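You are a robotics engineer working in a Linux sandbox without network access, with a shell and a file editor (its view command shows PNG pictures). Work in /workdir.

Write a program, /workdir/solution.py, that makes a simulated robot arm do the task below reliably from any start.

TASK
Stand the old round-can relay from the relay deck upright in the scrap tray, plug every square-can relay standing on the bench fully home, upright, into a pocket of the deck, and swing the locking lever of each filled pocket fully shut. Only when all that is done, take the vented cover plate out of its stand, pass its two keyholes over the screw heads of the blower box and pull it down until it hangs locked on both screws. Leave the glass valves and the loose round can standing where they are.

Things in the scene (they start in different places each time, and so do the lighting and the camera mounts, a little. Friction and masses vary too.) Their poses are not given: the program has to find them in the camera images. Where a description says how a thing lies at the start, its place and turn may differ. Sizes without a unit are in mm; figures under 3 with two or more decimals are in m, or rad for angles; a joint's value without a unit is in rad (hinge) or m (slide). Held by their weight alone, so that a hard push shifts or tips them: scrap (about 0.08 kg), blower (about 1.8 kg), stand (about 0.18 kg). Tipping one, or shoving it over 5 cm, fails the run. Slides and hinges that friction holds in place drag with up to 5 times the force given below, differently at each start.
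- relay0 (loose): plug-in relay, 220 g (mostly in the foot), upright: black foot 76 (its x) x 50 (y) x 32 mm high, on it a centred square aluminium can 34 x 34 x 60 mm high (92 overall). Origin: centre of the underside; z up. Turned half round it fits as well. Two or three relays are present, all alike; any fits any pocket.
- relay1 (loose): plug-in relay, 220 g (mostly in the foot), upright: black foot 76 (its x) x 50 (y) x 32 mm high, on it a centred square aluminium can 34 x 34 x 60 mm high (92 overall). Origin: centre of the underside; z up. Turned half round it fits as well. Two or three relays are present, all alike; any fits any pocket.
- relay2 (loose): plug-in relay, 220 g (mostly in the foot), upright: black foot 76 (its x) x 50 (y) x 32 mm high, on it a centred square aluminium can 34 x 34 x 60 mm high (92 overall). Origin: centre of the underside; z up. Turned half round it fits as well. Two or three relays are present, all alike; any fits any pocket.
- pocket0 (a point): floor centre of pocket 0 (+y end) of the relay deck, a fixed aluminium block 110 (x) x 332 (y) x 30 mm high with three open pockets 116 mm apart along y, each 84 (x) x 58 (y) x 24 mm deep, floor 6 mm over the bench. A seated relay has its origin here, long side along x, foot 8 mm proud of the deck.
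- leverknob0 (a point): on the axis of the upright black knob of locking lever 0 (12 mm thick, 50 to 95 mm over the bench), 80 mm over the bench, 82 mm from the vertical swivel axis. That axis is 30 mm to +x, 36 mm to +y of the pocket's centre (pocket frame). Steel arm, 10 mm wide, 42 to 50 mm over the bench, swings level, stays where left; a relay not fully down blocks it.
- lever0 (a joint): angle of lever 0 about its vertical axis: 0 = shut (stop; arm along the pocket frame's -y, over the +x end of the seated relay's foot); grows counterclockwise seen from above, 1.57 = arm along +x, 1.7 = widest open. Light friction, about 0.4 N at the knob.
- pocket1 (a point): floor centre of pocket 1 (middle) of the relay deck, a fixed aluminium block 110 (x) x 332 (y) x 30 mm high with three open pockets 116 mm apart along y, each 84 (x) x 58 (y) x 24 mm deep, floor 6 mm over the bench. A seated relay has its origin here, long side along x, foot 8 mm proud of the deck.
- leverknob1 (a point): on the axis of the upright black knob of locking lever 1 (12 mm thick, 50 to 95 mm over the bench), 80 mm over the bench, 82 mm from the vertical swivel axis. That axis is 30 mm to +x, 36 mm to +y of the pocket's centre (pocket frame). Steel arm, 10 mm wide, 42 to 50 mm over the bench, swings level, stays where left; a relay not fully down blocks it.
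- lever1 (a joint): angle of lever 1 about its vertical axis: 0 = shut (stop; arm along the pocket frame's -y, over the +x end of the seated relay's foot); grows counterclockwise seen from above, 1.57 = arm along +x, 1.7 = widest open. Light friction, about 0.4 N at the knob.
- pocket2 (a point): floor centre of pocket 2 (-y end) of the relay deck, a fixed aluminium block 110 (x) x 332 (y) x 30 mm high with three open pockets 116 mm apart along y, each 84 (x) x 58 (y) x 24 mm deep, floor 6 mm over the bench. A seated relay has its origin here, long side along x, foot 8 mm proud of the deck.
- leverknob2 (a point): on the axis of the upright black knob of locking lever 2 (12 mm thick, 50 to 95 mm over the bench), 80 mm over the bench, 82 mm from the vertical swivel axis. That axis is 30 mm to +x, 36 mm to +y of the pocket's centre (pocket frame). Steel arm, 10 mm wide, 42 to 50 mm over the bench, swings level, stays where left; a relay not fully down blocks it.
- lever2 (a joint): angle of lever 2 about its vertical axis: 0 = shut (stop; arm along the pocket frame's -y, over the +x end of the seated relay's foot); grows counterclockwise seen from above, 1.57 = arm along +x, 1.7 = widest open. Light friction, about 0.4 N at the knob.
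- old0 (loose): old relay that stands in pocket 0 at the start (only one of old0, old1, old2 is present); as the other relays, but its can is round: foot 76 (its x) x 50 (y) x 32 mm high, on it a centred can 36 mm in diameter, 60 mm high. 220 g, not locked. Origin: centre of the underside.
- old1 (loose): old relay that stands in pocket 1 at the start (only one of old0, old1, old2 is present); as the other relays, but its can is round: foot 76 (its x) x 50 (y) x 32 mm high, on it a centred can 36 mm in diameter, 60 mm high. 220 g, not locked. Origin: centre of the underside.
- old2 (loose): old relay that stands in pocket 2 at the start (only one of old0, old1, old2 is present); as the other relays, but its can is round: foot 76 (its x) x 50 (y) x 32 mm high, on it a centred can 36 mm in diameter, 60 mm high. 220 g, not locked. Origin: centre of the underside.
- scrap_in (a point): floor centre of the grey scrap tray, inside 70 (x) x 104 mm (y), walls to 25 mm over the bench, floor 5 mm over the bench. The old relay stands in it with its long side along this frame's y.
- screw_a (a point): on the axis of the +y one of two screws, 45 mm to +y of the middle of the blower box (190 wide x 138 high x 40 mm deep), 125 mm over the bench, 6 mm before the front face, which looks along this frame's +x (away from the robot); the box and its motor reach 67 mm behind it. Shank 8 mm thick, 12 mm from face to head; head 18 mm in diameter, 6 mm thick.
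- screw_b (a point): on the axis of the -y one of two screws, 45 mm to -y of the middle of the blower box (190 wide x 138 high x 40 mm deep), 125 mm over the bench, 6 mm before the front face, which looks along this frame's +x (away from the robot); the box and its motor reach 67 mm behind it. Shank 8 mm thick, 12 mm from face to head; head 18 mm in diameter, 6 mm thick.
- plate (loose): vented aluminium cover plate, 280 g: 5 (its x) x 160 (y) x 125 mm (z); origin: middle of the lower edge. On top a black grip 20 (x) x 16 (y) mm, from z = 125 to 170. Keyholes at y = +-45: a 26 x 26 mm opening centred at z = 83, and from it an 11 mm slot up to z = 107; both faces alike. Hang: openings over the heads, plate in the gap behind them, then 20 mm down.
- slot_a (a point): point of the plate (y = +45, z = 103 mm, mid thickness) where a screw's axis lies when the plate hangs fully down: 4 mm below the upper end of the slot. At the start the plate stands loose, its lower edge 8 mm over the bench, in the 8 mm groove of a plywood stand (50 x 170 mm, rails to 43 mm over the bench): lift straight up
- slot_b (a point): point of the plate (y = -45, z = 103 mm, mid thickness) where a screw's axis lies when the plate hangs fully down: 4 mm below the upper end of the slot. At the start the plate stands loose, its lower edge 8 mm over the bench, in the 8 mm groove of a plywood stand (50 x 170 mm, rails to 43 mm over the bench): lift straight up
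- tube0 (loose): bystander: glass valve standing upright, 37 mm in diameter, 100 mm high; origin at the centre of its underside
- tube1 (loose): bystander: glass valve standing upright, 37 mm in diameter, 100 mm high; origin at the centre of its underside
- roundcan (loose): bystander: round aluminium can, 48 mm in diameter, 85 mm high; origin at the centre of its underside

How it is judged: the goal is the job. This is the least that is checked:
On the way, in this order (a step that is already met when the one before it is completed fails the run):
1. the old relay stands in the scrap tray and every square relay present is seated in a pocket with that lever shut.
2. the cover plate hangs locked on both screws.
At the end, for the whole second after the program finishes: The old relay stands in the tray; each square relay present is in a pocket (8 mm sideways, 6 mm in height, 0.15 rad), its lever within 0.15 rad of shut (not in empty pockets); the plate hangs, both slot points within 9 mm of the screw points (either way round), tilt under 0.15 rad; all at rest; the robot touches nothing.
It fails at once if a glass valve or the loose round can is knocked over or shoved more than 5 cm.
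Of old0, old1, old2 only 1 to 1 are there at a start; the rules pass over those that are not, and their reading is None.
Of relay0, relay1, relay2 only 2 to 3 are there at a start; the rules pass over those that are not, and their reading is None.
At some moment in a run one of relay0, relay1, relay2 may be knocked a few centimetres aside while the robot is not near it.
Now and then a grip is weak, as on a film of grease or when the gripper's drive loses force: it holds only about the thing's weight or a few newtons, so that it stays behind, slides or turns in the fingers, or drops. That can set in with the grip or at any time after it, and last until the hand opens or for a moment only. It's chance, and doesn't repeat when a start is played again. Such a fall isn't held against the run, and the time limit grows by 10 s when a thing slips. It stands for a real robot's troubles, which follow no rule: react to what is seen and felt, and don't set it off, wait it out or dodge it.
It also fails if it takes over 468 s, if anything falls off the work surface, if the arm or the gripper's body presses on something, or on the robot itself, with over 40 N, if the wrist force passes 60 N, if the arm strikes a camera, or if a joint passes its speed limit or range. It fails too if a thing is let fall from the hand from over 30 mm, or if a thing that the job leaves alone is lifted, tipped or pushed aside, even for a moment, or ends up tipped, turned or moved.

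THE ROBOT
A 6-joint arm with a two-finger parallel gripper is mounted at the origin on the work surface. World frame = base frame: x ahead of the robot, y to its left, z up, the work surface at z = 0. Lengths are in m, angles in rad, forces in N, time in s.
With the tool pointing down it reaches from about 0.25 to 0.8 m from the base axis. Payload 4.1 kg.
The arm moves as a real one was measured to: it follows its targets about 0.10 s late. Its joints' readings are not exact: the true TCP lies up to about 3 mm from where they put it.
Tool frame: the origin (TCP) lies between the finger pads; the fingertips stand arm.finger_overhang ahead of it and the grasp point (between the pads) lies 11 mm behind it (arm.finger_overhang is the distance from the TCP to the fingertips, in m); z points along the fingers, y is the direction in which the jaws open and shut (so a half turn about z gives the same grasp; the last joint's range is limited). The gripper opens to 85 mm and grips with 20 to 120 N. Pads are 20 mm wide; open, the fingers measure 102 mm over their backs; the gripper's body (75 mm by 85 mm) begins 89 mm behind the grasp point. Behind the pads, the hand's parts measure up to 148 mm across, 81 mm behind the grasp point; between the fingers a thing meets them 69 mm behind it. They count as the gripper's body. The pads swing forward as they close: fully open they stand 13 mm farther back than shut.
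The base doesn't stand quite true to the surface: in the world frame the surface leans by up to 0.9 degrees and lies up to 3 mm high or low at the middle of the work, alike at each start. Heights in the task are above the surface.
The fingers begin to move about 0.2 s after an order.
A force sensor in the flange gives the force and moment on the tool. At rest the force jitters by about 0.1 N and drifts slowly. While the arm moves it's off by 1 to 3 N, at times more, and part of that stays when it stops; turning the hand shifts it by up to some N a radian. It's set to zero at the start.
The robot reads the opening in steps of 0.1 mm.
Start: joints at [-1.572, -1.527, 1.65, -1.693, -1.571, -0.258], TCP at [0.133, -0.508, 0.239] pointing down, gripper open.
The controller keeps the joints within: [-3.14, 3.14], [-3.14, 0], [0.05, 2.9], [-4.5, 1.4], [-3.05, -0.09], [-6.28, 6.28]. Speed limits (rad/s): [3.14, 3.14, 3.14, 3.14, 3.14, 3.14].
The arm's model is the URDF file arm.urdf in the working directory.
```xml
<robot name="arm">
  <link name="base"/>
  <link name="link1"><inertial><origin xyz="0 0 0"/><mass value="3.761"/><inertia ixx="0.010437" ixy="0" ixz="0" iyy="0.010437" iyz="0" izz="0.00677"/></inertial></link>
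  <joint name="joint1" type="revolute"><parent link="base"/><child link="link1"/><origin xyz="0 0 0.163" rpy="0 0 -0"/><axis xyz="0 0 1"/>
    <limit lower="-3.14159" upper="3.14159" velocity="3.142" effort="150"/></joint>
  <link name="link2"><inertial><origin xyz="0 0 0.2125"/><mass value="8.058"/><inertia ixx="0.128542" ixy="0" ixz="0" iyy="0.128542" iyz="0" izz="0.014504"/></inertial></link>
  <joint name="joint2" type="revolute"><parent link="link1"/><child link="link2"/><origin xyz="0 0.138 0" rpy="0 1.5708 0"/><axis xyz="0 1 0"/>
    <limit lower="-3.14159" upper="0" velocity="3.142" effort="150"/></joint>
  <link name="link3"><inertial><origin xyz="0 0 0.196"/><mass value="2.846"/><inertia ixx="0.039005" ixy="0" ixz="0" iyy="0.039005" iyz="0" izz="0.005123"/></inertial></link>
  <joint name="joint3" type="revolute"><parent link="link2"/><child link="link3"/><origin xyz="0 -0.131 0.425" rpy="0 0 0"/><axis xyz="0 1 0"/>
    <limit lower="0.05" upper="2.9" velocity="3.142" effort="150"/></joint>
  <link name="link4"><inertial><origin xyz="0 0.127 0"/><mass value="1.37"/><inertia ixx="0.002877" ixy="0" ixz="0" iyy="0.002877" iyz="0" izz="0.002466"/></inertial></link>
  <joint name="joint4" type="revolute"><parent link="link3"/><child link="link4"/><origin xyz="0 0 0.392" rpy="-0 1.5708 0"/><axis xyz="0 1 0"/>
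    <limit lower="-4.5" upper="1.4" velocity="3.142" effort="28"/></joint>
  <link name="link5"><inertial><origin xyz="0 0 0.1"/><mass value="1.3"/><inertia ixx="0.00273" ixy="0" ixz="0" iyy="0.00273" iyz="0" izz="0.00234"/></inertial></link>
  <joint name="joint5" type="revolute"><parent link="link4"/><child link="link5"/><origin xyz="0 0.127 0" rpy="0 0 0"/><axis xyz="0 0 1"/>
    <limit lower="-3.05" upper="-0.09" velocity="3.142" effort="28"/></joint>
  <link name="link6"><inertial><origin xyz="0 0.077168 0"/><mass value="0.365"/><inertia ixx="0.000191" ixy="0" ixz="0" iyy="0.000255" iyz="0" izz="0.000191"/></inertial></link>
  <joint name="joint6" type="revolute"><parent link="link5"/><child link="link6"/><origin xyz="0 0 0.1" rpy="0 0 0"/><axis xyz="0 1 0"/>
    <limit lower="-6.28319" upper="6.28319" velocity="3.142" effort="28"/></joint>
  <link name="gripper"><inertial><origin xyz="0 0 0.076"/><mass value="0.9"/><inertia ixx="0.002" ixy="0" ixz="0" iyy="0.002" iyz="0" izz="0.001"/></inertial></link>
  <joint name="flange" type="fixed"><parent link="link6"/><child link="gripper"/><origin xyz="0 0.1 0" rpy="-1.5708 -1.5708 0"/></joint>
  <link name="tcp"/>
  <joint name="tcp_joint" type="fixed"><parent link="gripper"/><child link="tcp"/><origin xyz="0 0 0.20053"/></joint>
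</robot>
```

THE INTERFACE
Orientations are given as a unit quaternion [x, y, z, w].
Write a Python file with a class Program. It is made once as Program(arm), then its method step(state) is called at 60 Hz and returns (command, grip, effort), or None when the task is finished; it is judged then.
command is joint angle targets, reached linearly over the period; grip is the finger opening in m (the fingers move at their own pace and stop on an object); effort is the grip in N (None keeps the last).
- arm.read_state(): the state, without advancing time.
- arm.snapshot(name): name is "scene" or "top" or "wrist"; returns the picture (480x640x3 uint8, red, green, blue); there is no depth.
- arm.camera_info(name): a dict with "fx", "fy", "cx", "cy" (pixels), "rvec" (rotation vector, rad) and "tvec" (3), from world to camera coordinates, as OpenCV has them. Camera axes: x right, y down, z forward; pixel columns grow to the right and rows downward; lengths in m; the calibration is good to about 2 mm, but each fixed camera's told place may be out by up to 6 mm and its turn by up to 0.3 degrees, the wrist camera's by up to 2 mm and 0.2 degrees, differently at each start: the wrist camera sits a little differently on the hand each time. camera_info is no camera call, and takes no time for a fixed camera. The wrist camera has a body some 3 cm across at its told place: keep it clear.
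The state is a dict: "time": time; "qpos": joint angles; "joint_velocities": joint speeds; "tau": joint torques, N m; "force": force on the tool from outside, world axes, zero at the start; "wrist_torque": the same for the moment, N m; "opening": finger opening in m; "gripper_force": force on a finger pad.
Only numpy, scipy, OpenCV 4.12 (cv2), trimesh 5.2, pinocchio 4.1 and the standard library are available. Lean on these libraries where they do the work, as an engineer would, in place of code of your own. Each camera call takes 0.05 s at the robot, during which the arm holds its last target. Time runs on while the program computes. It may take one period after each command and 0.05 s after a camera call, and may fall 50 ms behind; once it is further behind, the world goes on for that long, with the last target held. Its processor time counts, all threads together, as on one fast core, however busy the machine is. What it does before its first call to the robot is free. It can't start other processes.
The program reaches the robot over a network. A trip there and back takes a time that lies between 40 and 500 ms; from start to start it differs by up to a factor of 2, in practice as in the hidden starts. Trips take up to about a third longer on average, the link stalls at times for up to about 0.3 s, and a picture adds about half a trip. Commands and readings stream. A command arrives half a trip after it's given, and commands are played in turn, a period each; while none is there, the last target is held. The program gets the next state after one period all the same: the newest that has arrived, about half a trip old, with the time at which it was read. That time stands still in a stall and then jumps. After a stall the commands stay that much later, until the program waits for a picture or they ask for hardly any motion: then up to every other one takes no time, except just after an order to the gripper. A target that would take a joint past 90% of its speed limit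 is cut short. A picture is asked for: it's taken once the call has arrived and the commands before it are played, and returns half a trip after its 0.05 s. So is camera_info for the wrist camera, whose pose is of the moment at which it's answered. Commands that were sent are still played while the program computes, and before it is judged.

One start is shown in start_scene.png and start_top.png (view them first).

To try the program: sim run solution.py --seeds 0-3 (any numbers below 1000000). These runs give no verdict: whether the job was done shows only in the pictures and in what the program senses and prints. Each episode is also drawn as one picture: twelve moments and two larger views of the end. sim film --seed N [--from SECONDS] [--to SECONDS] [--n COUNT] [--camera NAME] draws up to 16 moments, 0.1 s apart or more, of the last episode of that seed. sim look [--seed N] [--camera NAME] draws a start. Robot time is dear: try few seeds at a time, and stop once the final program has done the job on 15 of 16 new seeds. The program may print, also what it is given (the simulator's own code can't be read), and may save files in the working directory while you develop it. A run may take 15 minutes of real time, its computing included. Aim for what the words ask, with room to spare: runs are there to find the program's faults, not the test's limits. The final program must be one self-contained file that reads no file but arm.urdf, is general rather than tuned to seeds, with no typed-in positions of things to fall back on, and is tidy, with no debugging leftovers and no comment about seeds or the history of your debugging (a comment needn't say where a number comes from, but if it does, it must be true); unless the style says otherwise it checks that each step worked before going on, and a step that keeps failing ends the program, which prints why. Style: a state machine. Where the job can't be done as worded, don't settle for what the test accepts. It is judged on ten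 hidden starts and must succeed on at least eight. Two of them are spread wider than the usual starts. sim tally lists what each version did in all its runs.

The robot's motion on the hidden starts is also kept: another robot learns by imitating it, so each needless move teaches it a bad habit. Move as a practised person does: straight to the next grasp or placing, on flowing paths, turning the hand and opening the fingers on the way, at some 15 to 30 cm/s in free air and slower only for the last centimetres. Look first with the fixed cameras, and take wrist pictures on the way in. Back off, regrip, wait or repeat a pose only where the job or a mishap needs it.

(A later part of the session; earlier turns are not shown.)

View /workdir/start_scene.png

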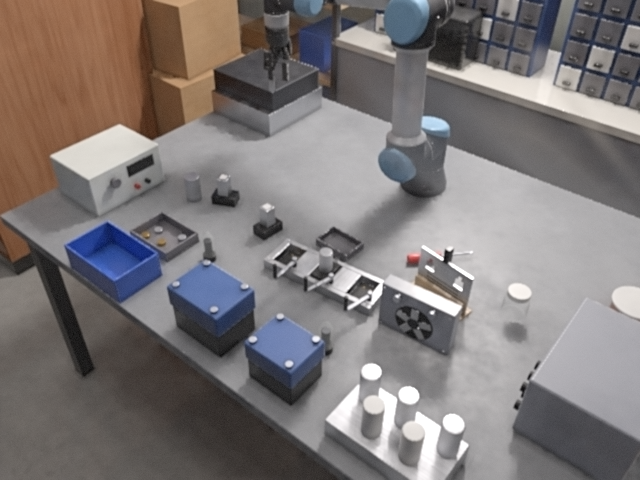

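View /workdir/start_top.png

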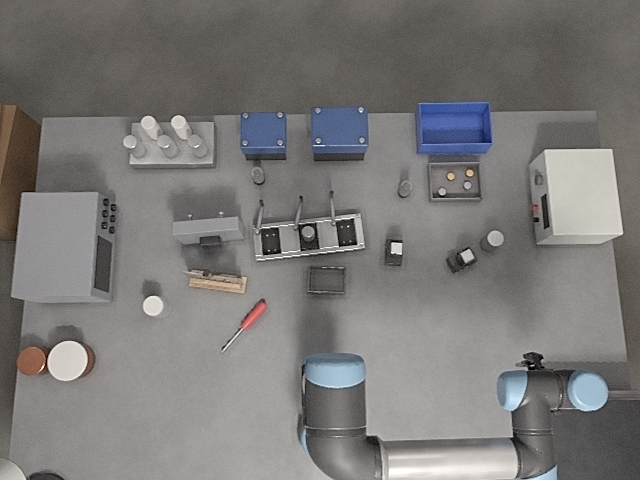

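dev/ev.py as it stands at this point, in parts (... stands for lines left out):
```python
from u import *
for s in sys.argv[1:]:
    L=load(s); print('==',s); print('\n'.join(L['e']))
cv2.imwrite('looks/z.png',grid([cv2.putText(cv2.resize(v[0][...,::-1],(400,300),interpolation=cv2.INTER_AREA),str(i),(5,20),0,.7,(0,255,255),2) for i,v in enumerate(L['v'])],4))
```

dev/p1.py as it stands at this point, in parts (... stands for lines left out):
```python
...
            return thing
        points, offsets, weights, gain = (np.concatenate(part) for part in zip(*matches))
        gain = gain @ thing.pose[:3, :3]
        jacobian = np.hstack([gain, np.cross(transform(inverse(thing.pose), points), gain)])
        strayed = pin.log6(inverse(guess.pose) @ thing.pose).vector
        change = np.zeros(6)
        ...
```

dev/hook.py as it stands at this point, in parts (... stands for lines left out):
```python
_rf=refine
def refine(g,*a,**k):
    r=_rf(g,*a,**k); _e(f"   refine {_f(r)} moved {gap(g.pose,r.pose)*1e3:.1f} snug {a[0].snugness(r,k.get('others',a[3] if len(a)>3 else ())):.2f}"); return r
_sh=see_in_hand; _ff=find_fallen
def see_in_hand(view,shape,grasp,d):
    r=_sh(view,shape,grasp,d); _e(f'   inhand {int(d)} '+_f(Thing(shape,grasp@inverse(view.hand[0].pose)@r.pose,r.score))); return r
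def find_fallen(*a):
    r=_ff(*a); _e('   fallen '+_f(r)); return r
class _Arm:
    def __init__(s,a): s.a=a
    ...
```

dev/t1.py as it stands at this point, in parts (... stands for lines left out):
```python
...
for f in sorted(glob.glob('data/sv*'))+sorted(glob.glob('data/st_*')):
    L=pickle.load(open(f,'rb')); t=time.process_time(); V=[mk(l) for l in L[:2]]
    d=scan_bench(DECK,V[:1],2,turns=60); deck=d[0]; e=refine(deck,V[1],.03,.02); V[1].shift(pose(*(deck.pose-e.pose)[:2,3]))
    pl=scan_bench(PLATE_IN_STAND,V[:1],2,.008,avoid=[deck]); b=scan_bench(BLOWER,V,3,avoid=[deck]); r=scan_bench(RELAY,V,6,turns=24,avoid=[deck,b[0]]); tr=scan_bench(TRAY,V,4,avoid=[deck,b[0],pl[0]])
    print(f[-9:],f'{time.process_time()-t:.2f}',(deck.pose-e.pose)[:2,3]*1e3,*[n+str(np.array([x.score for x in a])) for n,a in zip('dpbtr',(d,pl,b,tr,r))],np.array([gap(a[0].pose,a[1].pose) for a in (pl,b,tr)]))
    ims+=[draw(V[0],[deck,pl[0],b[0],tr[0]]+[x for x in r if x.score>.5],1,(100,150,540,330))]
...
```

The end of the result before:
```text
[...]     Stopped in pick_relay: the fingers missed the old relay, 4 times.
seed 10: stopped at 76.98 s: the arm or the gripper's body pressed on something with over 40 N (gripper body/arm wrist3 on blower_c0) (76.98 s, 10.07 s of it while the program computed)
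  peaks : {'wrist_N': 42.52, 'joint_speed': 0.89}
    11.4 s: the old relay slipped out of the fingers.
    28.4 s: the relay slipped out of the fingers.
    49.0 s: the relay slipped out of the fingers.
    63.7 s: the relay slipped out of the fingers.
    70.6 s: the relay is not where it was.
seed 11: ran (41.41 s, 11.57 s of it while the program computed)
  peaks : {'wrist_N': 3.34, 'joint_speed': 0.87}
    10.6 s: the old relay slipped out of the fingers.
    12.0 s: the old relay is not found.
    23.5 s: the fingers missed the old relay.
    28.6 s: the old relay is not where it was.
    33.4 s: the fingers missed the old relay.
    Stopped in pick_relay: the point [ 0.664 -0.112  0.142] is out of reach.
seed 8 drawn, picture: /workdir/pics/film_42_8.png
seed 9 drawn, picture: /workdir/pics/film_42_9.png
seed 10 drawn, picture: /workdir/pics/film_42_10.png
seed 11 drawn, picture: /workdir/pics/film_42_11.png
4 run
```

```bash
cd /workdir; cat > dev/rv.py <<'E'
from u import *
import re
ims=[]
for s in sys.argv[1:]:
    L=load(s); print('==',s); on=0
    for e in L['e']:
        if e.startswith('  view'): k=int(e.split()[1]); t=e.split()[2]
        if 'MISHAP' in e: print(e); on=3
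        m=re.search(r'(fallen|refine|inhand \d) ([A-Z_]+)\((\S+) (\S+) (\S+) r(\S+) p(\S+) y(\S+) s',e)
        if m and on and m[2] in('RELAY','OLD_RELAY','PLATE'):
            on-=1; print(k,t,e); x=[float(a) for a in m.groups()[2:]]; v=vw(L,k)
            th=[Thing(globals()[m[2]],pose(*np.array(x[:3])*MM,x[5],x[4],x[3]))] if m[1][0]!='i' else []
            if m[1][0]=='i': on=0
            ims.append(cv2.putText(cv2.resize(draw(v,th,1)[:400,40:560],(390,300),interpolation=cv2.INTER_AREA),f'{s}:{k} {m[1]}',(5,20),0,.6,(0,255,255),2))
cv2.imwrite('looks/z.png',grid(ims[:25],5))
E
python3 dev/rv.py 8 10 11 9 | head -64; for s in 8 9 10 11; do cp data/r$s.pkl data/rB$s.pkl; done
```

View /workdir/looks/z.png

```text
== 8
  MISHAP the old relay slipped out of the fingers
4 t=13.98    fallen OLD_RELAY(529.2 44.4 54.1 r1.084 p1.474 y1.150 s0.55)
== 10
  MISHAP the old relay slipped out of the fingers
3 t=13.25    fallen OLD_RELAY(558.4 105.1 28.8 r0.000 p0.000 y-3.008 s0.61)
4 t=15.82    refine OLD_RELAY(562.2 104.2 28.8 r-0.000 p0.000 y0.131 s0.57) moved 3.9 snug 0.60
5 t=20.33    inhand 0 OLD_RELAY(2.3 0.9 -1.8 r-0.000 p0.000 y0.018 s0.68)
  MISHAP the relay slipped out of the fingers
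7 t=30.22    fallen RELAY(387.5 -175.6 0.0 r0.000 p0.000 y-1.670 s0.63)
8 t=32.80    refine RELAY(386.2 -176.3 -0.0 r-0.000 p0.000 y1.476 s0.68) moved 1.5 snug 0.52
9 t=37.57    inhand 0 RELAY(-0.1 0.0 -1.4 r-0.000 p-0.000 y-0.001 s0.65)
  MISHAP the relay slipped out of the fingers
11 t=50.73    fallen RELAY(490.7 -40.9 -1.0 r1.355 p0.081 y-1.554 s0.43)
12 t=59.15    refine RELAY(490.1 -323.1 -0.0 r0.000 p0.000 y1.070 s0.13) moved 8.6 snug 0.15
  MISHAP the relay slipped out of the fingers
13 t=65.54    fallen RELAY(503.9 -46.8 43.8 r-1.571 p1.435 y1.571 s0.46)
14 t=70.58    refine RELAY(492.0 -55.9 41.3 r-1.571 p1.416 y1.471 s0.14) moved 15.0 snug 0.29
  MISHAP the relay is not where it was
15 t=73.02    fallen RELAY(446.9 -78.2 17.0 r1.670 p-0.067 y3.061 s0.42)
== 11
  MISHAP the old relay slipped out of the fingers
4 t=12.03    fallen OLD_RELAY(430.4 127.5 47.5 r0.081 p0.007 y-0.104 s0.32)
  MISHAP the old relay is not found
5 t=12.03    fallen OLD_RELAY(472.3 31.0 -3.6 r0.078 p-0.078 y1.176 s0.68)
6 t=12.03    fallen OLD_RELAY(476.1 29.6 17.8 r0.444 p-0.046 y1.434 s0.63)
7 t=17.52    fallen OLD_RELAY(514.2 -91.6 66.8 r-1.571 p1.498 y-1.702 s0.43)
  MISHAP the fingers missed the old relay
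9 t=25.20    fallen OLD_RELAY(574.4 -1.7 16.8 r0.000 p0.000 y-0.108 s0.59)
10 t=28.56    refine OLD_RELAY(573.4 1.3 6.0 r0.000 p-0.000 y3.046 s0.25) moved 2.2 snug 0.44
  MISHAP the old relay is not where it was
11 t=29.88    fallen OLD_RELAY(574.3 -2.6 15.9 r-0.074 p-0.037 y-0.103 s0.63)
12 t=31.58    refine OLD_RELAY(574.8 -2.7 15.9 r0.073 p0.038 y3.020 s0.23) moved 0.5 snug 0.33
  MISHAP the fingers missed the old relay
13 t=35.09    fallen OLD_RELAY(521.1 -105.7 28.2 r-1.682 p1.394 y-1.819 s0.59)
== 9
  MISHAP the old relay slipped out of the fingers
4 t=12.48    fallen OLD_RELAY(418.8 116.8 46.8 r1.540 p0.055 y1.421 s0.45)
5 t=17.49    refine OLD_RELAY(419.1 117.2 41.1 r1.540 p0.095 y1.419 s0.37) moved 0.5 snug 0.28
  MISHAP the old relay slipped out of the fingers
6 t=21.47    fallen OLD_RELAY(560.7 82.0 27.0 r-0.008 p0.101 y-3.071 s0.50)
7 t=27.32    refine OLD_RELAY(570.1 80.7 6.0 r-0.000 p-0.000 y-3.073 s0.38) moved 4.9 snug 0.49
  MISHAP the fingers missed the old relay
8 t=31.01    fallen OLD_RELAY(574.7 -37.2 38.4 r0.423 p-0.028 y-3.070 s0.53)
9 t=34.73    refine OLD_RELAY(579.5 -30.4 38.0 r0.423 p-0.028 y-3.069 s0.13) moved 8.4 snug 0.29
  MISHAP the old relay is not where it was
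10 t=36.25    fallen OLD_RELAY(575.0 -34.6 38.8 r-0.069 p0.019 y0.059 s0.51)
11 t=39.49    refine OLD_RELAY(576.4 -34.6 6.0 r0.000 p-0.000 y-3.077 s0.32) moved 5.1 snug 0.45
  MISHAP the fingers missed the old relay
12 t=43.09    fallen OLD_RELAY(576.0 -35.2 36.9 r0.000 p-0.000 y0.069 s0.49)
13 t=46.77    refine OLD_RELAY(569.9 81.3 6.0 r-0.000 p-0.000 y-3.078 s0.37) moved 5.4 snug 0.46
  MISHAP the fingers missed the old relay
14 t=50.30    fallen OLD_RELAY(573.4 -44.6 18.3 r0.399 p-0.022 y-3.088 s0.54)
15 t=54.16    refine OLD_RELAY(576.6 -39.9 18.0 r0.400 p-0.007 y-3.025 s0.26) moved 5.7 snug 0.35
  MISHAP the old relay is not where it was
16 t=55.76    fallen OLD_RELAY(573.6 -33.0 21.1 r0.000 p-0.000 y0.077 s0.50)
17 t=59.33    refine OLD_RELAY(568.8 81.6 6.0 r-0.000 p-0.000 y-3.073 s0.37) moved 5.5 snug 0.46
  MISHAP the fingers missed the old relay
```

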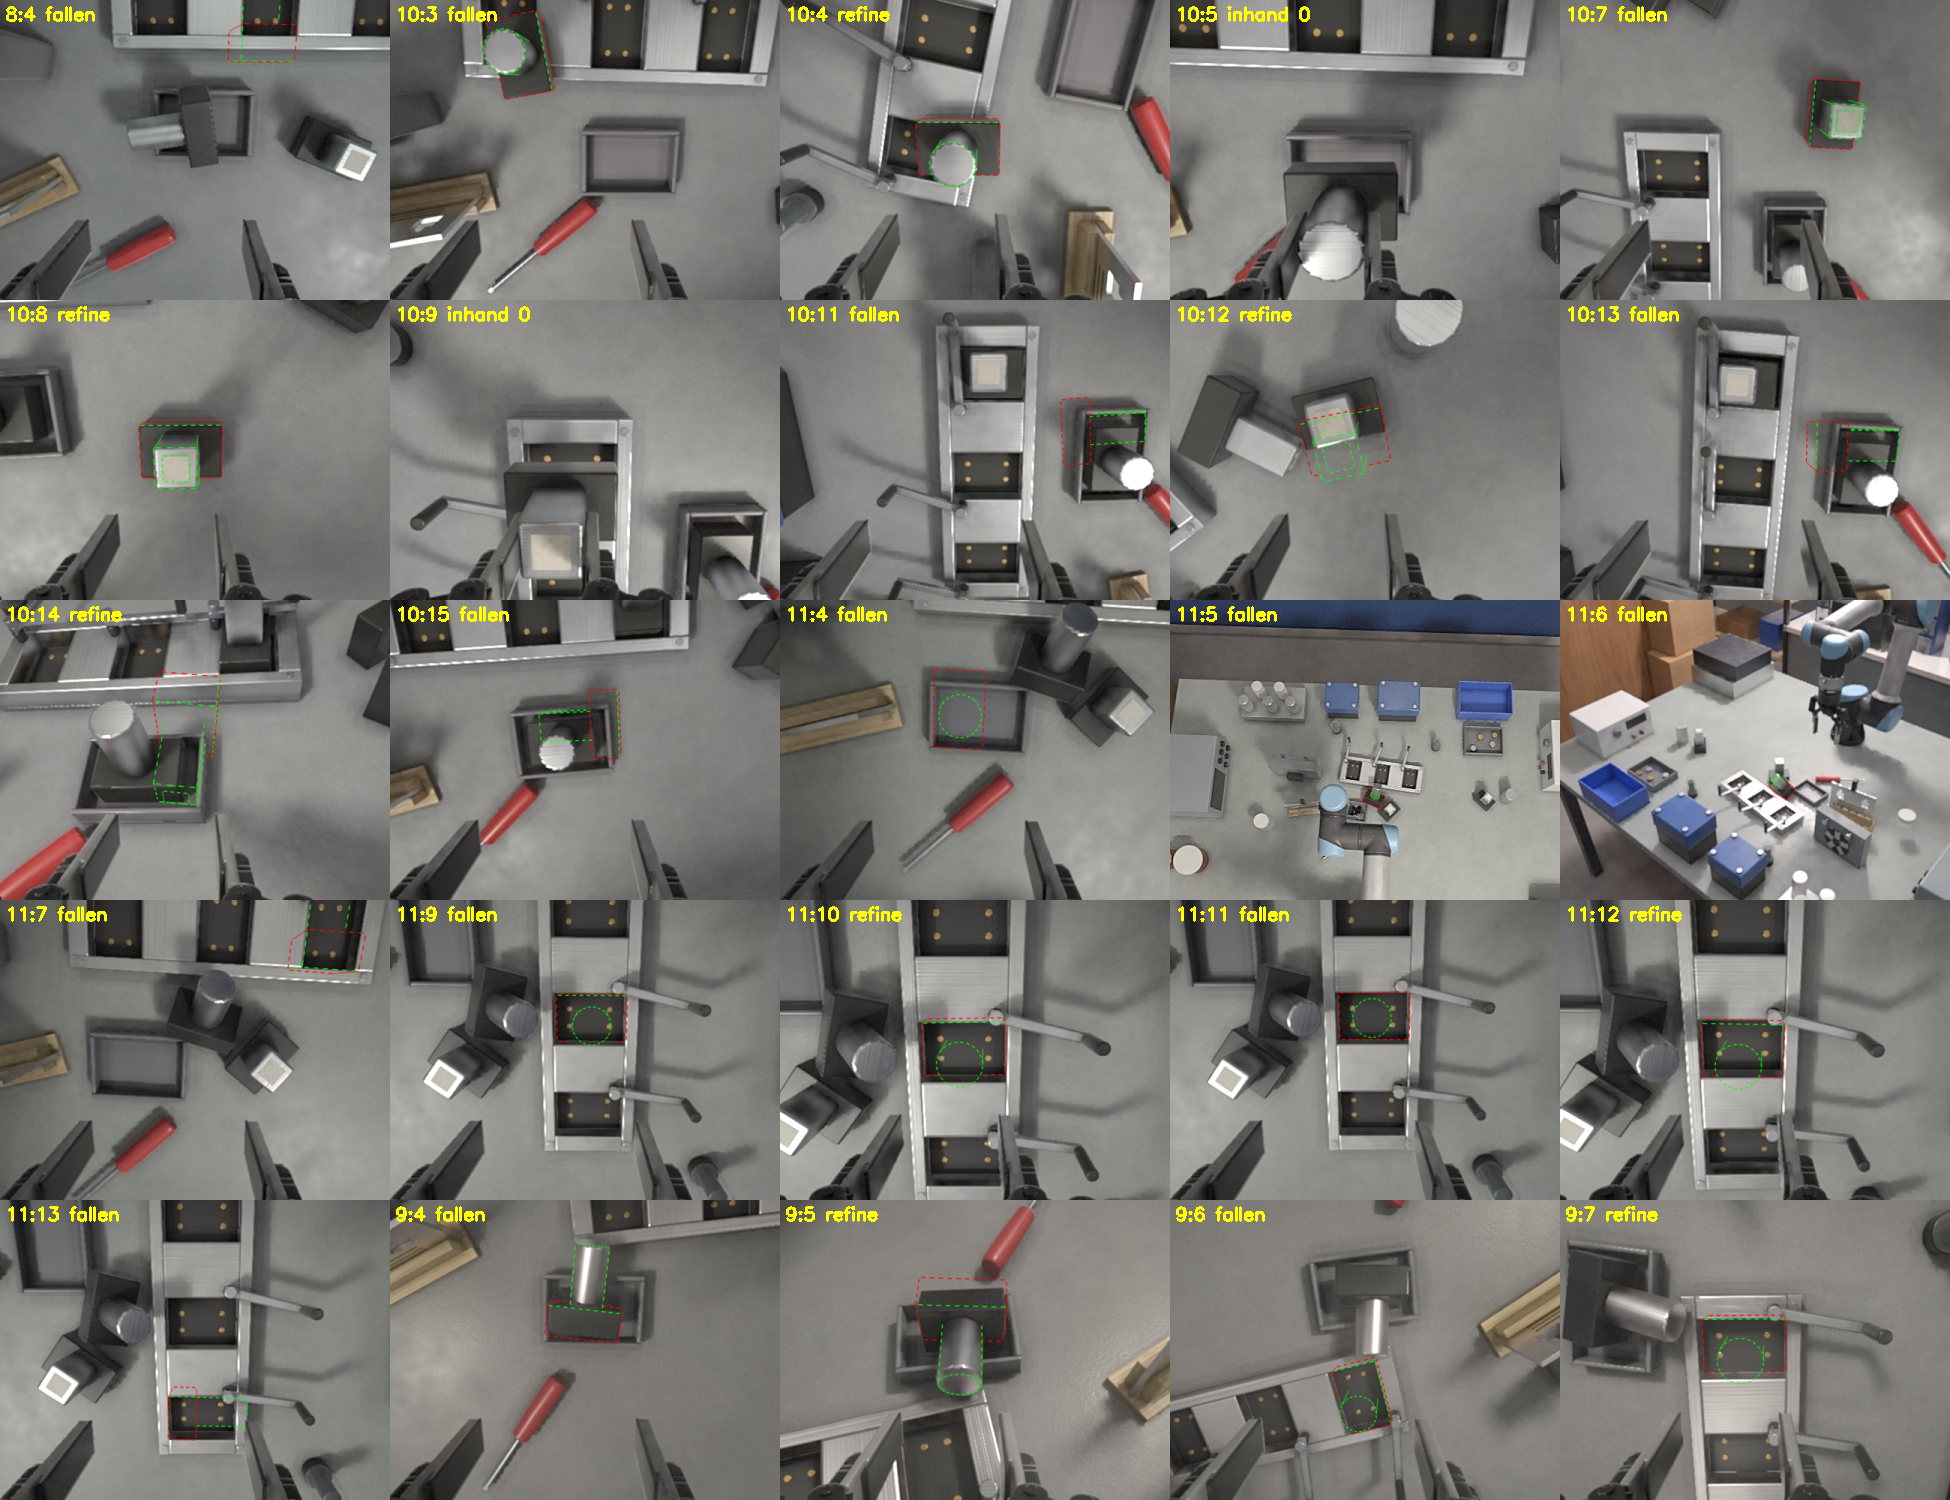

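```bash
cd /workdir; python3 - <<'E'
import sys; sys.path.insert(0,'dev')
from ed import Ed
R=Ed('solution.py')
# multi-view fit
R('''def fit(guess, view, freedom=STANDING, others=(), radii=(4, 3, 2, 2)):
    """Pull a guess onto the picture's edges that lie within the radii, in pixels, of its own."""''','''def fit(guess, view, freedom=STANDING, others=(), radii=(4, 3, 2, 2), more_views=()):
    """Pull a guess onto the pictures' edges that lie within the radii, in pixels, of its own."""''')
R('''        edges = view.visible_edges(thing, others)
        if len(edges[0]) < 8:
            return thing
        offsets, weights, gain = view.match_edges(*edges, radius)
''','''        sights = [(each, each.visible_edges(thing, others)) for each in (view, *more_views)]
        matches = [(edges[0], *each.match_edges(*edges, radius)) for each, edges in sights if len(edges[0]) >= 8]
        if not matches:
            return thing
        points, offsets, weights, gain = (np.concatenate(part) for part in zip(*matches))
''')
R("transform(inverse(thing.pose), edges[0]), gain","transform(inverse(thing.pose), points), gain")
R("""            points, spans, outward, tones = (part[abs(unit(edges[1])[:, 2]) < 0.05] for part in edges)
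""","""            usable = tilted | (np.abs(unit(edges[1])[:, 2]) < 0.05)
            points, spans, outward, tones = (part[usable] for part in edges)
""")
R("edge_layer(round(point[2] / MM),","edge_layer(level_of(point),");R("spot_layer(round(point[2] / MM),","spot_layer(level_of(point),")
R("        def from_above(","""        def level_of(point):
            return round(point[2], 2 if tilted else 3)

        def from_above(""")
R("[0, 0, level * MM]","[0, 0, level]")
R("        centre = guess.pose[:2, 3]\n","        centre, tilted = guess.pose[:2, 3], tilt_of(guess.pose) > 0.05\n")
R("Match of level edges and spots","Match of edges and spots")
R("def turned(matrix, yaw):",'''def only_changes(picture, earlier):
    """The picture with all that is as it was in an earlier one blurred away."""
    now, then = (np.log(cv2.GaussianBlur(image.astype(np.float32), (0, 0), 1.2) + 20) for image in (picture, earlier))
    change = np.abs(now - then - np.median((now - then)[::4, ::4], axis=(0, 1))).max(2)
    mask = cv2.dilate(cv2.erode((change > 0.15).astype(np.float32), None), None, iterations=9)
    mask = cv2.GaussianBlur(mask, (0, 0), 2.5)[..., None]
    return (mask * picture + (1 - mask) * cv2.medianBlur(picture, 61)).astype(np.uint8)


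def turned(matrix, yaw):''')
R.cut("    def fixed_view(self, name, correction)","    def wrist_view",'''    def fixed_view(self, name, correction, changes_only=False):
        picture = self.arm.snapshot(name)
        first = self.first_pictures.setdefault(name, picture)
        return View(only_changes(picture, first) if changes_only else picture, self.cameras[name],
                    correction @ inverse(BENCH) @ self.told_pose(name))

''')
R("        self.tool = self.tool_pose(self.joints)\n","        self.home = self.tool = self.tool_pose(self.joints)\n        self.first_pictures = {}\n")
R('''    def fixed_view(self, name):
        return self.robot.fixed_view(name, self.corrections[name])
''','''    def fixed_view(self, name, changes_only=False):
        return self.robot.fixed_view(name, self.corrections[name], changes_only)
''')
R.cut("    def aim(","    def move(",'''    def aim(self, tool):
        """Step to a tool pose close by: in one period, or in more if a joint would be too fast."""
        joints = self.solve(tool, self.joints)
        if joints is None or np.abs(joints - self.joints).max() > 0.2:
            raise Failure(f"the point {tool[:3, 3].round(3)} is out of reach")
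        self.tool = tool
        ticks = int(np.abs(joints - self.joints).max() / (JOINT_SPEED * PERIOD)) + 1
        for target in np.linspace(self.joints, joints, ticks + 1)[1:]:
            self.joints = target
            yield

    def room_at(self, tool, things):
        """Least distance from hand and wrist to the things and the base; negative if out of reach."""
        joints = self.joints
        for waypoint in plan_path(self.tool, joints[0] - joints[5], [Leg(raised(tool, 0.18))])[::4]:
            joints = self.solve(waypoint, joints)
            if joints is None or joints[2] < 0.25:
                return -1.0
        centres, radii = transform(tool, HAND_SPHERES[:, :3]), HAND_SPHERES[:, 3]
        room = (np.linalg.norm(centres[:, :2], axis=1) - radii).min() - BASE_RADIUS
        for thing in things:
            local, blocks = transform(inverse(thing.pose), centres)[:, None], thing.shape.blocks
            distances = np.linalg.norm(local - np.clip(local, blocks[:, 0], blocks[:, 1]), axis=2)
            room = min(room, (distances.min(1) - radii).min())
        return room

''')
R("            self.aim(tool)\n            yield\n","            yield from self.aim(tool)\n")
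R("                    self.aim(self.tool @ pin.exp6(share * stride).homogeneous)\n                    yield\n","                    yield from self.aim(self.tool @ pin.exp6(share * stride).homogeneous)\n")
R("STOP_TICKS = 6","""JOINT_SPEED = 2.2  # rad/s
BASE_RADIUS = 0.15
HAND_SPHERES = MM * np.array([  # x, y, z in the tool frame and radius: linkage, body, camera, wrist
    (0, -35, -55, 18), (0, 35, -55, 18), (0, -52, -90, 22), (0, 52, -90, 22), (0, 0, -130, 45),
    (0, 0, -185, 45), (83, 19, -180, 35), (0, 0, -240, 48), (0, 0, -300, 75)])
STOP_TICKS = 6""")
R("    def hollow(self):",'''    def above(self, height):
        """The part of the shape that lies above a height, in mm."""
        part = Shape(self.spacing)
        part.edges, part.blocks = self.edges[self.edges["point"][:, 2] > height * MM], self.blocks
        part.spots = [(cue, point) for cue, point in self.spots if point[2] > height * MM]
        return part

    def hollow(self):''')
R("""    shape.spot("light", [(x, y, 92)""","""    shape.spot("dark", [(x, y, 16) for x in (-22, 22) for y in (-25, 25)])
    shape.spot("dark", [(x, y, 16) for x in (-38, 38) for y in (-12, 12)])
    shape.spot("light", [(x, y, 92)""")
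R.cut("    resting_poses: list","def turned_near",'''    resting_poses: list


def slanted_grasps(height, depth, yaws):
    return [pose(z=height, yaw=yaw, pitch=side * pitch) @ DOWN @ pose(z=depth)
            for yaw in yaws for side in (-1, 1) for pitch in (0.4, 0.6, 0.8, 1.0)]


def relay_handling(name, width):
    """Gripped along its long side: the open fingers stay over its foot, clear of its neighbours."""
    leaning = [pose(z=0.025, **{axis: angle}) for angle in (0.4, 0.8, 1.2, 1.6) for axis in ("pitch", "roll")]
    return Handling(name, pose(z=66 * MM, yaw=-np.pi / 2) @ DOWN, width, 56 * MM, 20.0,
                    slanted_grasps(74 * MM, 7 * MM, np.arange(4) * np.pi / 2), [pose(z=0.015), *leaning])


HANDLING = {
    RELAY: relay_handling("relay", 33 * MM),
    OLD_RELAY: relay_handling("old relay", 35 * MM),
    PLATE: Handling("plate", pose(z=143 * MM) @ DOWN, 15 * MM, 40 * MM, 30.0,
                    slanted_grasps(152 * MM, -8 * MM, (0, np.pi)),
                    [pose(z=0.01, pitch=angle) for angle in (0, 0.3, 0.6, 0.9, 1.2, 1.52, 1.8)]),
}


''')
R.cut("def find_fallen","class Program",'''def fit_fallen(guesses, views, others):
    """Free fits of the guesses to all views at once, best first."""
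    relays = [other.centre for other in others if other.shape in (RELAY, OLD_RELAY)]
    fits = [fit(guess, views[0], FREE, others, (6, 4, 3, 2, 2), views[1:]) for guess in guesses]
    for thing in fits:
        taken = any(np.linalg.norm(thing.centre - centre) < 0.04 for centre in relays)
        sunk = transform(thing.pose, thing.shape.edges["point"])[:, 2].min() < -0.008
        scores = [view.quality(thing, others) * np.sqrt(view.share_in_sight(thing, others)) for view in views]
        thing.score = 0 if taken or sunk else (scores[0] + np.mean(scores)) / 2
    return sorted(fits, key=lambda thing: -thing.score)


def find_fallen(shape, views, others):
    """The likeliest poses, best first, of a thing that may stand, lean or lie anywhere on the bench."""
    guesses = []
    for resting in HANDLING[shape].resting_poses:
        for rough in scan_bench(shape, views[:1], 8, resting, np.linspace(-np.pi, np.pi, 40, endpoint=False)):
            if all(np.linalg.norm(rough.centre - other.centre) > 0.04 for other in others if other.shape in HANDLING):
                guesses.append(rough)
    guesses.sort(key=lambda guess: -guess.score)
    at_depths = [Thing(shape, pose(*shift * unit(views[0].eye - guess.centre)) @ guess.pose)
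                 for guess in guesses[:14] for shift in (-0.02, -0.005, 0.01, 0.025, 0.04)]
    return fit_fallen(fit_fallen(at_depths, views, others)[:10], views, others)


''')
R.cut("def scan_bench","\n\n# ------",'''def half_turn(steps):
    return np.linspace(-np.pi / 2, np.pi / 2, steps, endpoint=False)


def scan_bench(shape, views, count, resting=pose(), yaws=half_turn(36), avoid=()):
    """Search for a thing wherever the arm can reach ahead of it."""
    return search(Thing(shape, pose(x=0.5) @ resting), views, (0.28, 0.64), 4 * MM, yaws, count, avoid, avoid)
''')
R("6, turns=24,","6, yaws=half_turn(24),");R("2, turns=60)","2, yaws=half_turn(60))");R("3, height=8 * MM,","3, pose(z=8 * MM),")
R.cut("    def look_from(","    def align_on_deck",'''    def travel(self, goal):
        """Take the empty hand clear, back along its fingers, and over to a goal."""
        robot = self.robot
        height = self.free_height(goal, 0.06) + 0.01
        legs = [Leg(goal)]
        if goal[2, 3] < height:
            legs.insert(0, Leg(at_height(goal, height)))
        if robot.tool[2, 3] < height:
            clear = robot.tool @ pose(z=-0.04)
            legs.insert(0, Leg(at_height(clear, height), blend=0.035))
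            if slanted(clear) and clear[2, 3] < height:
                legs.insert(0, Leg(clear, blend=0.015))
        yield from robot.move(*legs)

    def look_from(self, lookout):
        yield from self.travel(lookout)
        return (yield from self.robot.wrist_view())

    def look_down_on(self, thing):
        height = 0.29 if thing.shape is PLATE else 0.21
        lookout = pose(*thing.centre[:2], height, yaw_of(self.robot.tool)) @ DOWN @ pose(x=-0.03)
        return (yield from self.look_from(lookout))

''')
R("def plan_path(",'''def slanted(tool):
    return tool[2, 2] > -0.97


def plan_path(''')
R("""        way = np.linspace(self.robot.tool[:3, 3], goal[:3, 3], 30)
""","""        if slanted(self.robot.tool) or slanted(goal):
            radius += 0.12
        way = np.linspace(self.robot.tool[:3, 3], goal[:3, 3], 30)
""")
R("""gets from the tool to a goal.""","""gets from the tool's pose to another.""")
R("        view = yield from self.carry(raised(self.target(), 0.075), self.free_height(self.target(), 0.06))","        view = yield from self.carry(raised(self.target(), 0.075), 0.06)")
R("PLATE_STANDOFF), BLOWER.blocks[:, 1, 2].max() + CLEARANCE)","PLATE_STANDOFF), 0.1)")
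R("for thing in (self.blower, self.plate) if tilt_of(thing.pose) < 0.8]","for thing in self.others(carried) if tilt_of(thing.pose) < 0.8]")
R("def free_height(self, goal, radius):","def free_height(self, goal, radius, carried=None):")
R("""    def carry(self, place, height):
        \"\"\"Take the item over a height to a place,""","""    def carry(self, place, radius):
        \"\"\"Take the item, of a radius, to a place,""")
R("""        if gap(robot.tool, goal) > 0.04:
            cruise = height + goal[2, 3] - place[2, 3]""","""        if self.just_taken:
            self.just_taken = False
            cruise = self.free_height(goal, radius, self.item) + goal[2, 3] - place[2, 3]""")
R("        self.aligned = False\n","        self.aligned = self.just_taken = False\n        self.earlier_views = []  # of a fallen thing; with the next view they give its height\n")
R("closing=True)\n","closing=True)\n        self.just_taken, self.earlier_views = True, []\n")
R("""        return found.score > SEEN and gap(found.pose, seat) < slack
""","""        can = fit(Thing(relay.shape.above(85), found.pose), view, others=self.others(relay))
        return min(found.score, can.score) > SEEN and gap(can.pose, seat) < slack
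""")
R.cut("    def target(self):","    def is_placed",'''    def target(self):
        """Where the item is to end up."""
        if self.item is self.plate:
            return self.blower.pose @ PLATE_HUNG
        if self.item is self.old:
            return self.tray.pose @ TRAY_SEAT
        return self.seat(self.pocket) @ OFF_LEVER

''')
R.cut("    def choose_grasp","    def next_job",'''    def choose_grasp(self):
        """Along the item's axis, with the least turning; a lying item at a slant for which there is room."""
        robot, item, self.grasp = self.robot, self.item, self.handling.grasp
        robot.grip, robot.effort = self.handling.opening, self.handling.effort
        if tilt_of(item.pose) < 0.55:
            now, then = yaw_of(robot.tool @ inverse(self.grasp)), yaw_of(self.target())
            item.pose = turned_near(item.pose, then + wrap(now - then) / 3)
            return
        options, others = [], self.others(item)
        for lying in item.pose, item.pose @ pose(yaw=np.pi):
            for grasp in self.handling.lying_grasps:
                taking, placing = lying @ grasp, self.target() @ grasp
                if taking[2, 2] < -0.55:
                    room = min(robot.room_at(tool, others) for tool in (taking, taking @ LOOKOUT, placing))
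                    # Wanted: a steep hand, the camera uppermost, no leaning out over the far side.
                    merit = -taking[2, 2] - placing[2, 2] + 0.1 * taking[2, 0] + 0.2 * placing[0, 2]
                    if room > 0.003:
                        options.append((merit + 10 * min(room, 0.02), lying, grasp))
        if not options:
            raise Failure(f"there is no room to grip the {self.handling.name} as it lies")
        _, item.pose, self.grasp = max(options, key=lambda option: option[0])
        robot.effort *= 2

''')
R("GRASP_POINT = pose(z=-11 * MM)  # in the tool frame\n","GRASP_POINT = pose(z=-11 * MM)  # in the tool frame\nLOOKOUT = pose(-0.02, 0, -0.095)  # from a grasp to where the picture on the way in is taken\n")
R("self.grasp @ pose(-0.02, 0, -0.095))","self.grasp @ LOOKOUT)")
R.cut("        if tilt_of(relay.pose) > 0.01:","            self.mishap(f\"the {self.handling.name} is not where",'''        if self.earlier_views:
            found = fit(relay, view, FREE, others, WIDE, self.earlier_views)
        else:
            found = refine(relay, view, 0.012, 0.15, others)
            if found.score < 0.6 and relay is not self.old:
                found = best_of([found, *search(relay, [view], 0.07, 3 * MM, half_turn(36), 3, others, others)])
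        if found.score < (0.3 if relay is self.old or self.earlier_views else SEEN):
''')
R("""        relay.pose = self.seat(self.pocket) if in_pocket else found.pose
        self.choose_grasp()
""","""        relay.pose = self.seat(self.pocket) if in_pocket else levelled(found.pose)
        if self.grasp is self.handling.grasp:
            self.choose_grasp()
""")
R("def see_in_hand(",'''def levelled(matrix):
    """A pose made upright if it nearly is."""
    return pose(*matrix[:3, 3], yaw_of(matrix)) if tilt_of(matrix) < 0.06 else matrix


def see_in_hand(''')
R("""            found = fit(refine(plate, view, others=self.others(plate)), view, FREE, self.others(plate), WIDE)""","""            found = fit(plate, view, FREE, self.others(plate), WIDE, self.earlier_views)""")
R("self.grasp @ pose(z=-0.125))","self.grasp @ LOOKOUT @ pose(0.02, 0, -0.02))")
R("    Mishaps lead through recover, check_deck","    Mishaps lead through recover, search_bench, check_deck")
R.cut("    def recover(self):",None,'''    def recover(self):
        """Look whether the item stands upright below the hand."""
        item, others = self.item, self.others(self.item)
        self.robot.grip, self.earlier_views = self.handling.opening, []
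        view = yield from self.look_down_on(item)
        if item is self.plate:
            self.stand.pose = best_of([Thing(STAND, self.stand.pose, SEEN), refine(self.stand, view)]).pose
            leaning = [Thing(PLATE, self.stand.pose @ pose(pitch=pitch)) for pitch in (-0.08, 0, 0.08)]
            found = best_of(fit(refine(guess, view, others=others), view, FREE, others) for guess in leaning)
            if found.score < 0.5:
                return self.search_bench
            item.pose = found.pose
        else:
            for pocket in set(range(len(POCKETS))) - set(self.seated):
                if self.stands_at(item, self.seat(pocket), view, 0.008):
                    item.pose, self.pocket = self.seat(pocket), pocket
                    break
            else:
                guess = Thing(item.shape, pose(*item.centre[:2]))
                found = best_of([guess, *search(guess, [view], 0.06, 3 * MM, half_turn(36), 3, others, others)])
                if found.score < 0.58:
                    return self.search_bench
                item.pose = found.pose
            if self.is_placed():
                return self.relay_placed()
        self.choose_grasp()
        return (yield from self.take())

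    def search_bench(self):
        """Clear the fixed cameras' sight, find the item among what has changed, and look at it closely."""
        item, others = self.item, self.others(self.item)
        yield from self.travel(self.robot.home)
        views = [self.fixed_view(name, changes_only=True) for name in self.corrections]
        top = self.fixed_view("top")
        for pocket in set(range(len(POCKETS))) - set(self.seated):
            self.read_lever(pocket, top)
        likely = find_fallen(item.shape, views, others)
        view = yield from self.look_down_on(likely[0])
        likely = [refine(guess, view, 0.01, 0.1, others) for guess in likely]
        found = fit_fallen(fit_fallen(likely, [view, *views], others), [view, *views], others)[0]
        if found.score < 0.33:
            self.mishap(f"the {self.handling.name} is not found")
            return self.search_bench
        item.pose, self.earlier_views = levelled(found.pose), [view, *views]
        if item is self.plate:
            return self.pick_plate
        if item is self.old:
            self.tray.pose = refine(self.tray, top, 0.03, 0.3, [item]).pose
        return self.relay_placed() if self.is_placed() else self.pick_relay
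''')
R("""        self.item.pose = self.target()
        if self.item is self.old:""","""        self.item.pose, self.earlier_views = self.target(), []
        if self.item is self.old:""")
R("grip the item; returns whether it is held.","grip the item; returns the next state.")
R.cut("        return (yield from robot.close_on(","\n    def lost",'''        squeeze = (robot.effort - self.handling.effort) / PAD_STIFFNESS
        if not (yield from robot.close_on(self.handling.width - squeeze)):
            self.mishap(f"the fingers missed the {self.handling.name}")
            yield from robot.release(self.handling.opening)
            return self.recover
        return self.hang_plate if self.item is self.plate else self.place_relay
''')
R.cut("        if not (yield from self.take()):","\n    def place_relay","        return (yield from self.take())\n")
R.cut("        if not (yield from self.take()):","\n    def hang_plate","        return (yield from self.take())\n")
H=Ed('dev/hook.py')
H("_ff=find_fallen","_ff=fit_fallen");H("def find_fallen(*a):\n    r=_ff(*a); _e('   fallen '+_f(r)); return r","def fit_fallen(*a):\n    r=_ff(*a); _depth[0]+=1\n    if _depth[0]%2==0: _e('   fallen '+_f(r[0]))\n    return r")
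E
cat > dev/t8.py <<'E'
from u import *
import re
# can evidence: occupied versus empty pockets
for s in 'A0 A1 A2 A3 A4 A5 A6 A7 B8 B9 B10 B11'.split():
    L=load(s); m=[re.search(r'DECK\((\S+) (\S+) .* y(\S+) s',e) for e in L['e'] if 'DECK(' in e][1]; D=pose(float(m[1])*MM,float(m[2])*MM,0,float(m[3])); out=[]
    ks=[(2,OLD_RELAY),(0,OLD_RELAY)]+[(k,RELAY) for k,v in enumerate(L['v']) if k>2 and v[3] is None and s[0]=='A'][:1]
    for k,sh in ks:
        v=vw(L,k); d=refine(Thing(DECK,D),v,.02,.02); o=[]
        for p in POCKETS:
            f=refine(Thing(sh,d.pose@p),v,.008,.05,[d]); c=fit(Thing(sh.above(85),f.pose),v); o.append(f"{f.score:.2f}/{c.score:.2f}/{gap(c.pose,d.pose@p)*1e3:.0f}")
        out.append(' '.join(o))
    print(s,' | '.join(out))
E
sed -i 's/turns=60/yaws=half_turn(60)/; s/turns=24/yaws=half_turn(24)/; s/2,.008,avoid/2,pose(z=.008),avoid/' dev/t1.py
export OMP_NUM_THREADS=1; python3 dev/t8.py; python3 dev/t1.py | cut -d']' -f6 | paste - - - -; sed -i "s/r\[0\],.042/r[0],.040/; s/\['t'\]+14/['t']+9/" dev/inj.py;  dev/go.sh 8-11 dev/inj.py
```

```text
A0 0.32/0.00/8 0.50/0.73/2 0.47/0.30/7 | 0.42/-0.18/8 0.83/0.89/1 0.49/-0.15/7 | 0.42/-0.15/10 0.74/0.80/2 0.60/0.68/3
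A1 0.50/0.78/2 0.48/0.11/8 0.00/0.00/0 | 0.87/0.90/1 0.45/-0.21/9 0.56/-0.09/11 | 0.57/0.73/3 0.62/0.80/3 0.47/0.71/5
A2 0.35/0.28/11 0.30/0.64/2 0.48/0.35/6 | 0.40/-0.01/9 0.82/0.94/0 0.58/-0.08/5 | 0.30/-0.16/9 0.63/0.64/3 0.59/0.68/3
A3 0.00/0.00/0 0.40/0.00/8 0.42/0.29/7 | 0.63/0.07/5 0.48/-0.23/1 0.81/0.77/1 | 0.57/-0.21/8 0.43/0.68/1 0.56/0.67/6
A4 0.65/0.70/4 0.52/0.28/9 0.00/0.00/0 | 0.90/0.94/1 0.53/-0.11/10 0.36/-0.07/7 | 0.64/0.74/2 0.55/0.71/0 0.64/0.74/1
A5 0.44/0.70/2 0.34/0.19/6 0.00/0.00/0 | 0.86/0.94/1 0.57/0.06/8 0.48/-0.15/10 | 0.50/-0.19/4 0.60/0.70/5 0.67/0.72/0
A6 0.41/0.00/7 0.57/0.73/1 0.62/0.34/7 | 0.37/-0.15/8 0.81/0.96/1 0.51/-0.28/6 | 0.52/0.72/2 0.61/0.77/3 0.53/0.58/5
A7 0.00/0.00/0 0.37/0.00/8 0.58/0.66/4 | 0.53/0.13/6 0.52/-0.18/5 0.85/0.82/1 | 0.48/0.57/5 0.46/0.72/1 0.48/0.61/1
B8 0.48/0.00/8 0.52/0.73/2 0.47/0.13/5 | 0.50/-0.11/8 0.81/0.94/0 0.42/-0.12/9
B9 0.28/0.67/2 0.45/0.21/6 0.00/0.00/0 | 0.86/0.91/0 0.56/-0.01/8 0.44/-0.13/8
B10 0.55/0.77/3 0.35/0.10/5 0.00/0.00/0 | 0.84/0.95/1 0.56/-0.18/12 0.55/0.31/6
B11 0.00/0.00/0 0.47/0.00/8 0.51/0.46/7 | 0.42/-0.14/9 0.61/0.15/12 0.77/0.92/1
 r[0.68 0.67 0.2  0.16 0.16 0.15	 r[0.71 0.71 0.7  0.26 0.18 0.1 	 r[0.67 0.65 0.29 0.24 0.23 0.22	 r[0.68 0.68 0.21 0.16 0.12 0.1 
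 r[0.69 0.67 0.53 0.23 0.14 0.02	 r[0.66 0.66 0.61 0.25 0.25 0.24	 r[0.68 0.67 0.29 0.18 0.16 0.16	 r[0.69 0.69 0.65 0.24 0.19 0.17
 r[0.66 0.56 0.29 0.24 0.16 0.14	 r[ 0.73  0.68  0.65  0.21  0.12 -0.02	 r[0.7  0.57 0.29 0.27 0.27 0.19	 r[0.66 0.63 0.6  0.21 0.18 0.1 
 r[0.66 0.56 0.52 0.32 0.24 0.23	 r[0.68 0.64 0.62 0.25 0.21 0.1 	 r[0.66 0.64 0.6  0.3  0.3  0.08	 r[0.67 0.59 0.54 0.34 0.26 0.16
 r[0.73 0.67 0.65 0.19 0.16 0.11	 r[0.69 0.69 0.25 0.24 0.16 0.14	 r[0.66 0.64 0.35 0.27 0.1  0.05	 r[0.6  0.53 0.26 0.26 0.24 0.14
seed 8: stopped at 35.52 s: the force at the wrist passed 60 N (35.52 s, 7.33 s of it while the program computed)
  peaks : {'wrist_N': 61.35, 'joint_speed': 0.63}
    12.4 s: the old relay slipped out of the fingers.
seed 9: ran (112.72 s, 15.93 s of it while the program computed)
  peaks : {'wrist_N': 7.64, 'joint_speed': 0.66}
    10.4 s: the old relay slipped out of the fingers.
    41.1 s: the relay slipped out of the fingers.
    56.5 s: the relay slipped out of the fingers.
    73.8 s: the relay slipped out of the fingers.
    Done.
seed 10: ran (148.53 s, 31.38 s of it while the program computed)
  peaks : {'wrist_N': 29.62, 'joint_speed': 0.62}
    11.4 s: the old relay slipped out of the fingers.
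    30.9 s: the old relay is not where it was.
    64.0 s: the relay slipped out of the fingers.
    97.9 s: the relay slipped out of the fingers.
    129.2 s: the relay is not where it was.
    143.8 s: a lever bars the pocket.
    Stopped in pick_relay: there is no room to grip the relay as it lies.
seed 11: stopped at 25.76 s: the force at the wrist passed 60 N (25.76 s, 7.06 s of it while the program computed)
  peaks : {'wrist_N': 65.44, 'joint_speed': 0.55}
    9.5 s: the old relay slipped out of the fingers.
seed 8 drawn, picture: /workdir/pics/film_46_8.png
seed 9 drawn, picture: /workdir/pics/film_46_9.png
seed 10 drawn, picture: /workdir/pics/film_46_10.png
seed 11 drawn, picture: /workdir/pics/film_46_11.png
4 run
```

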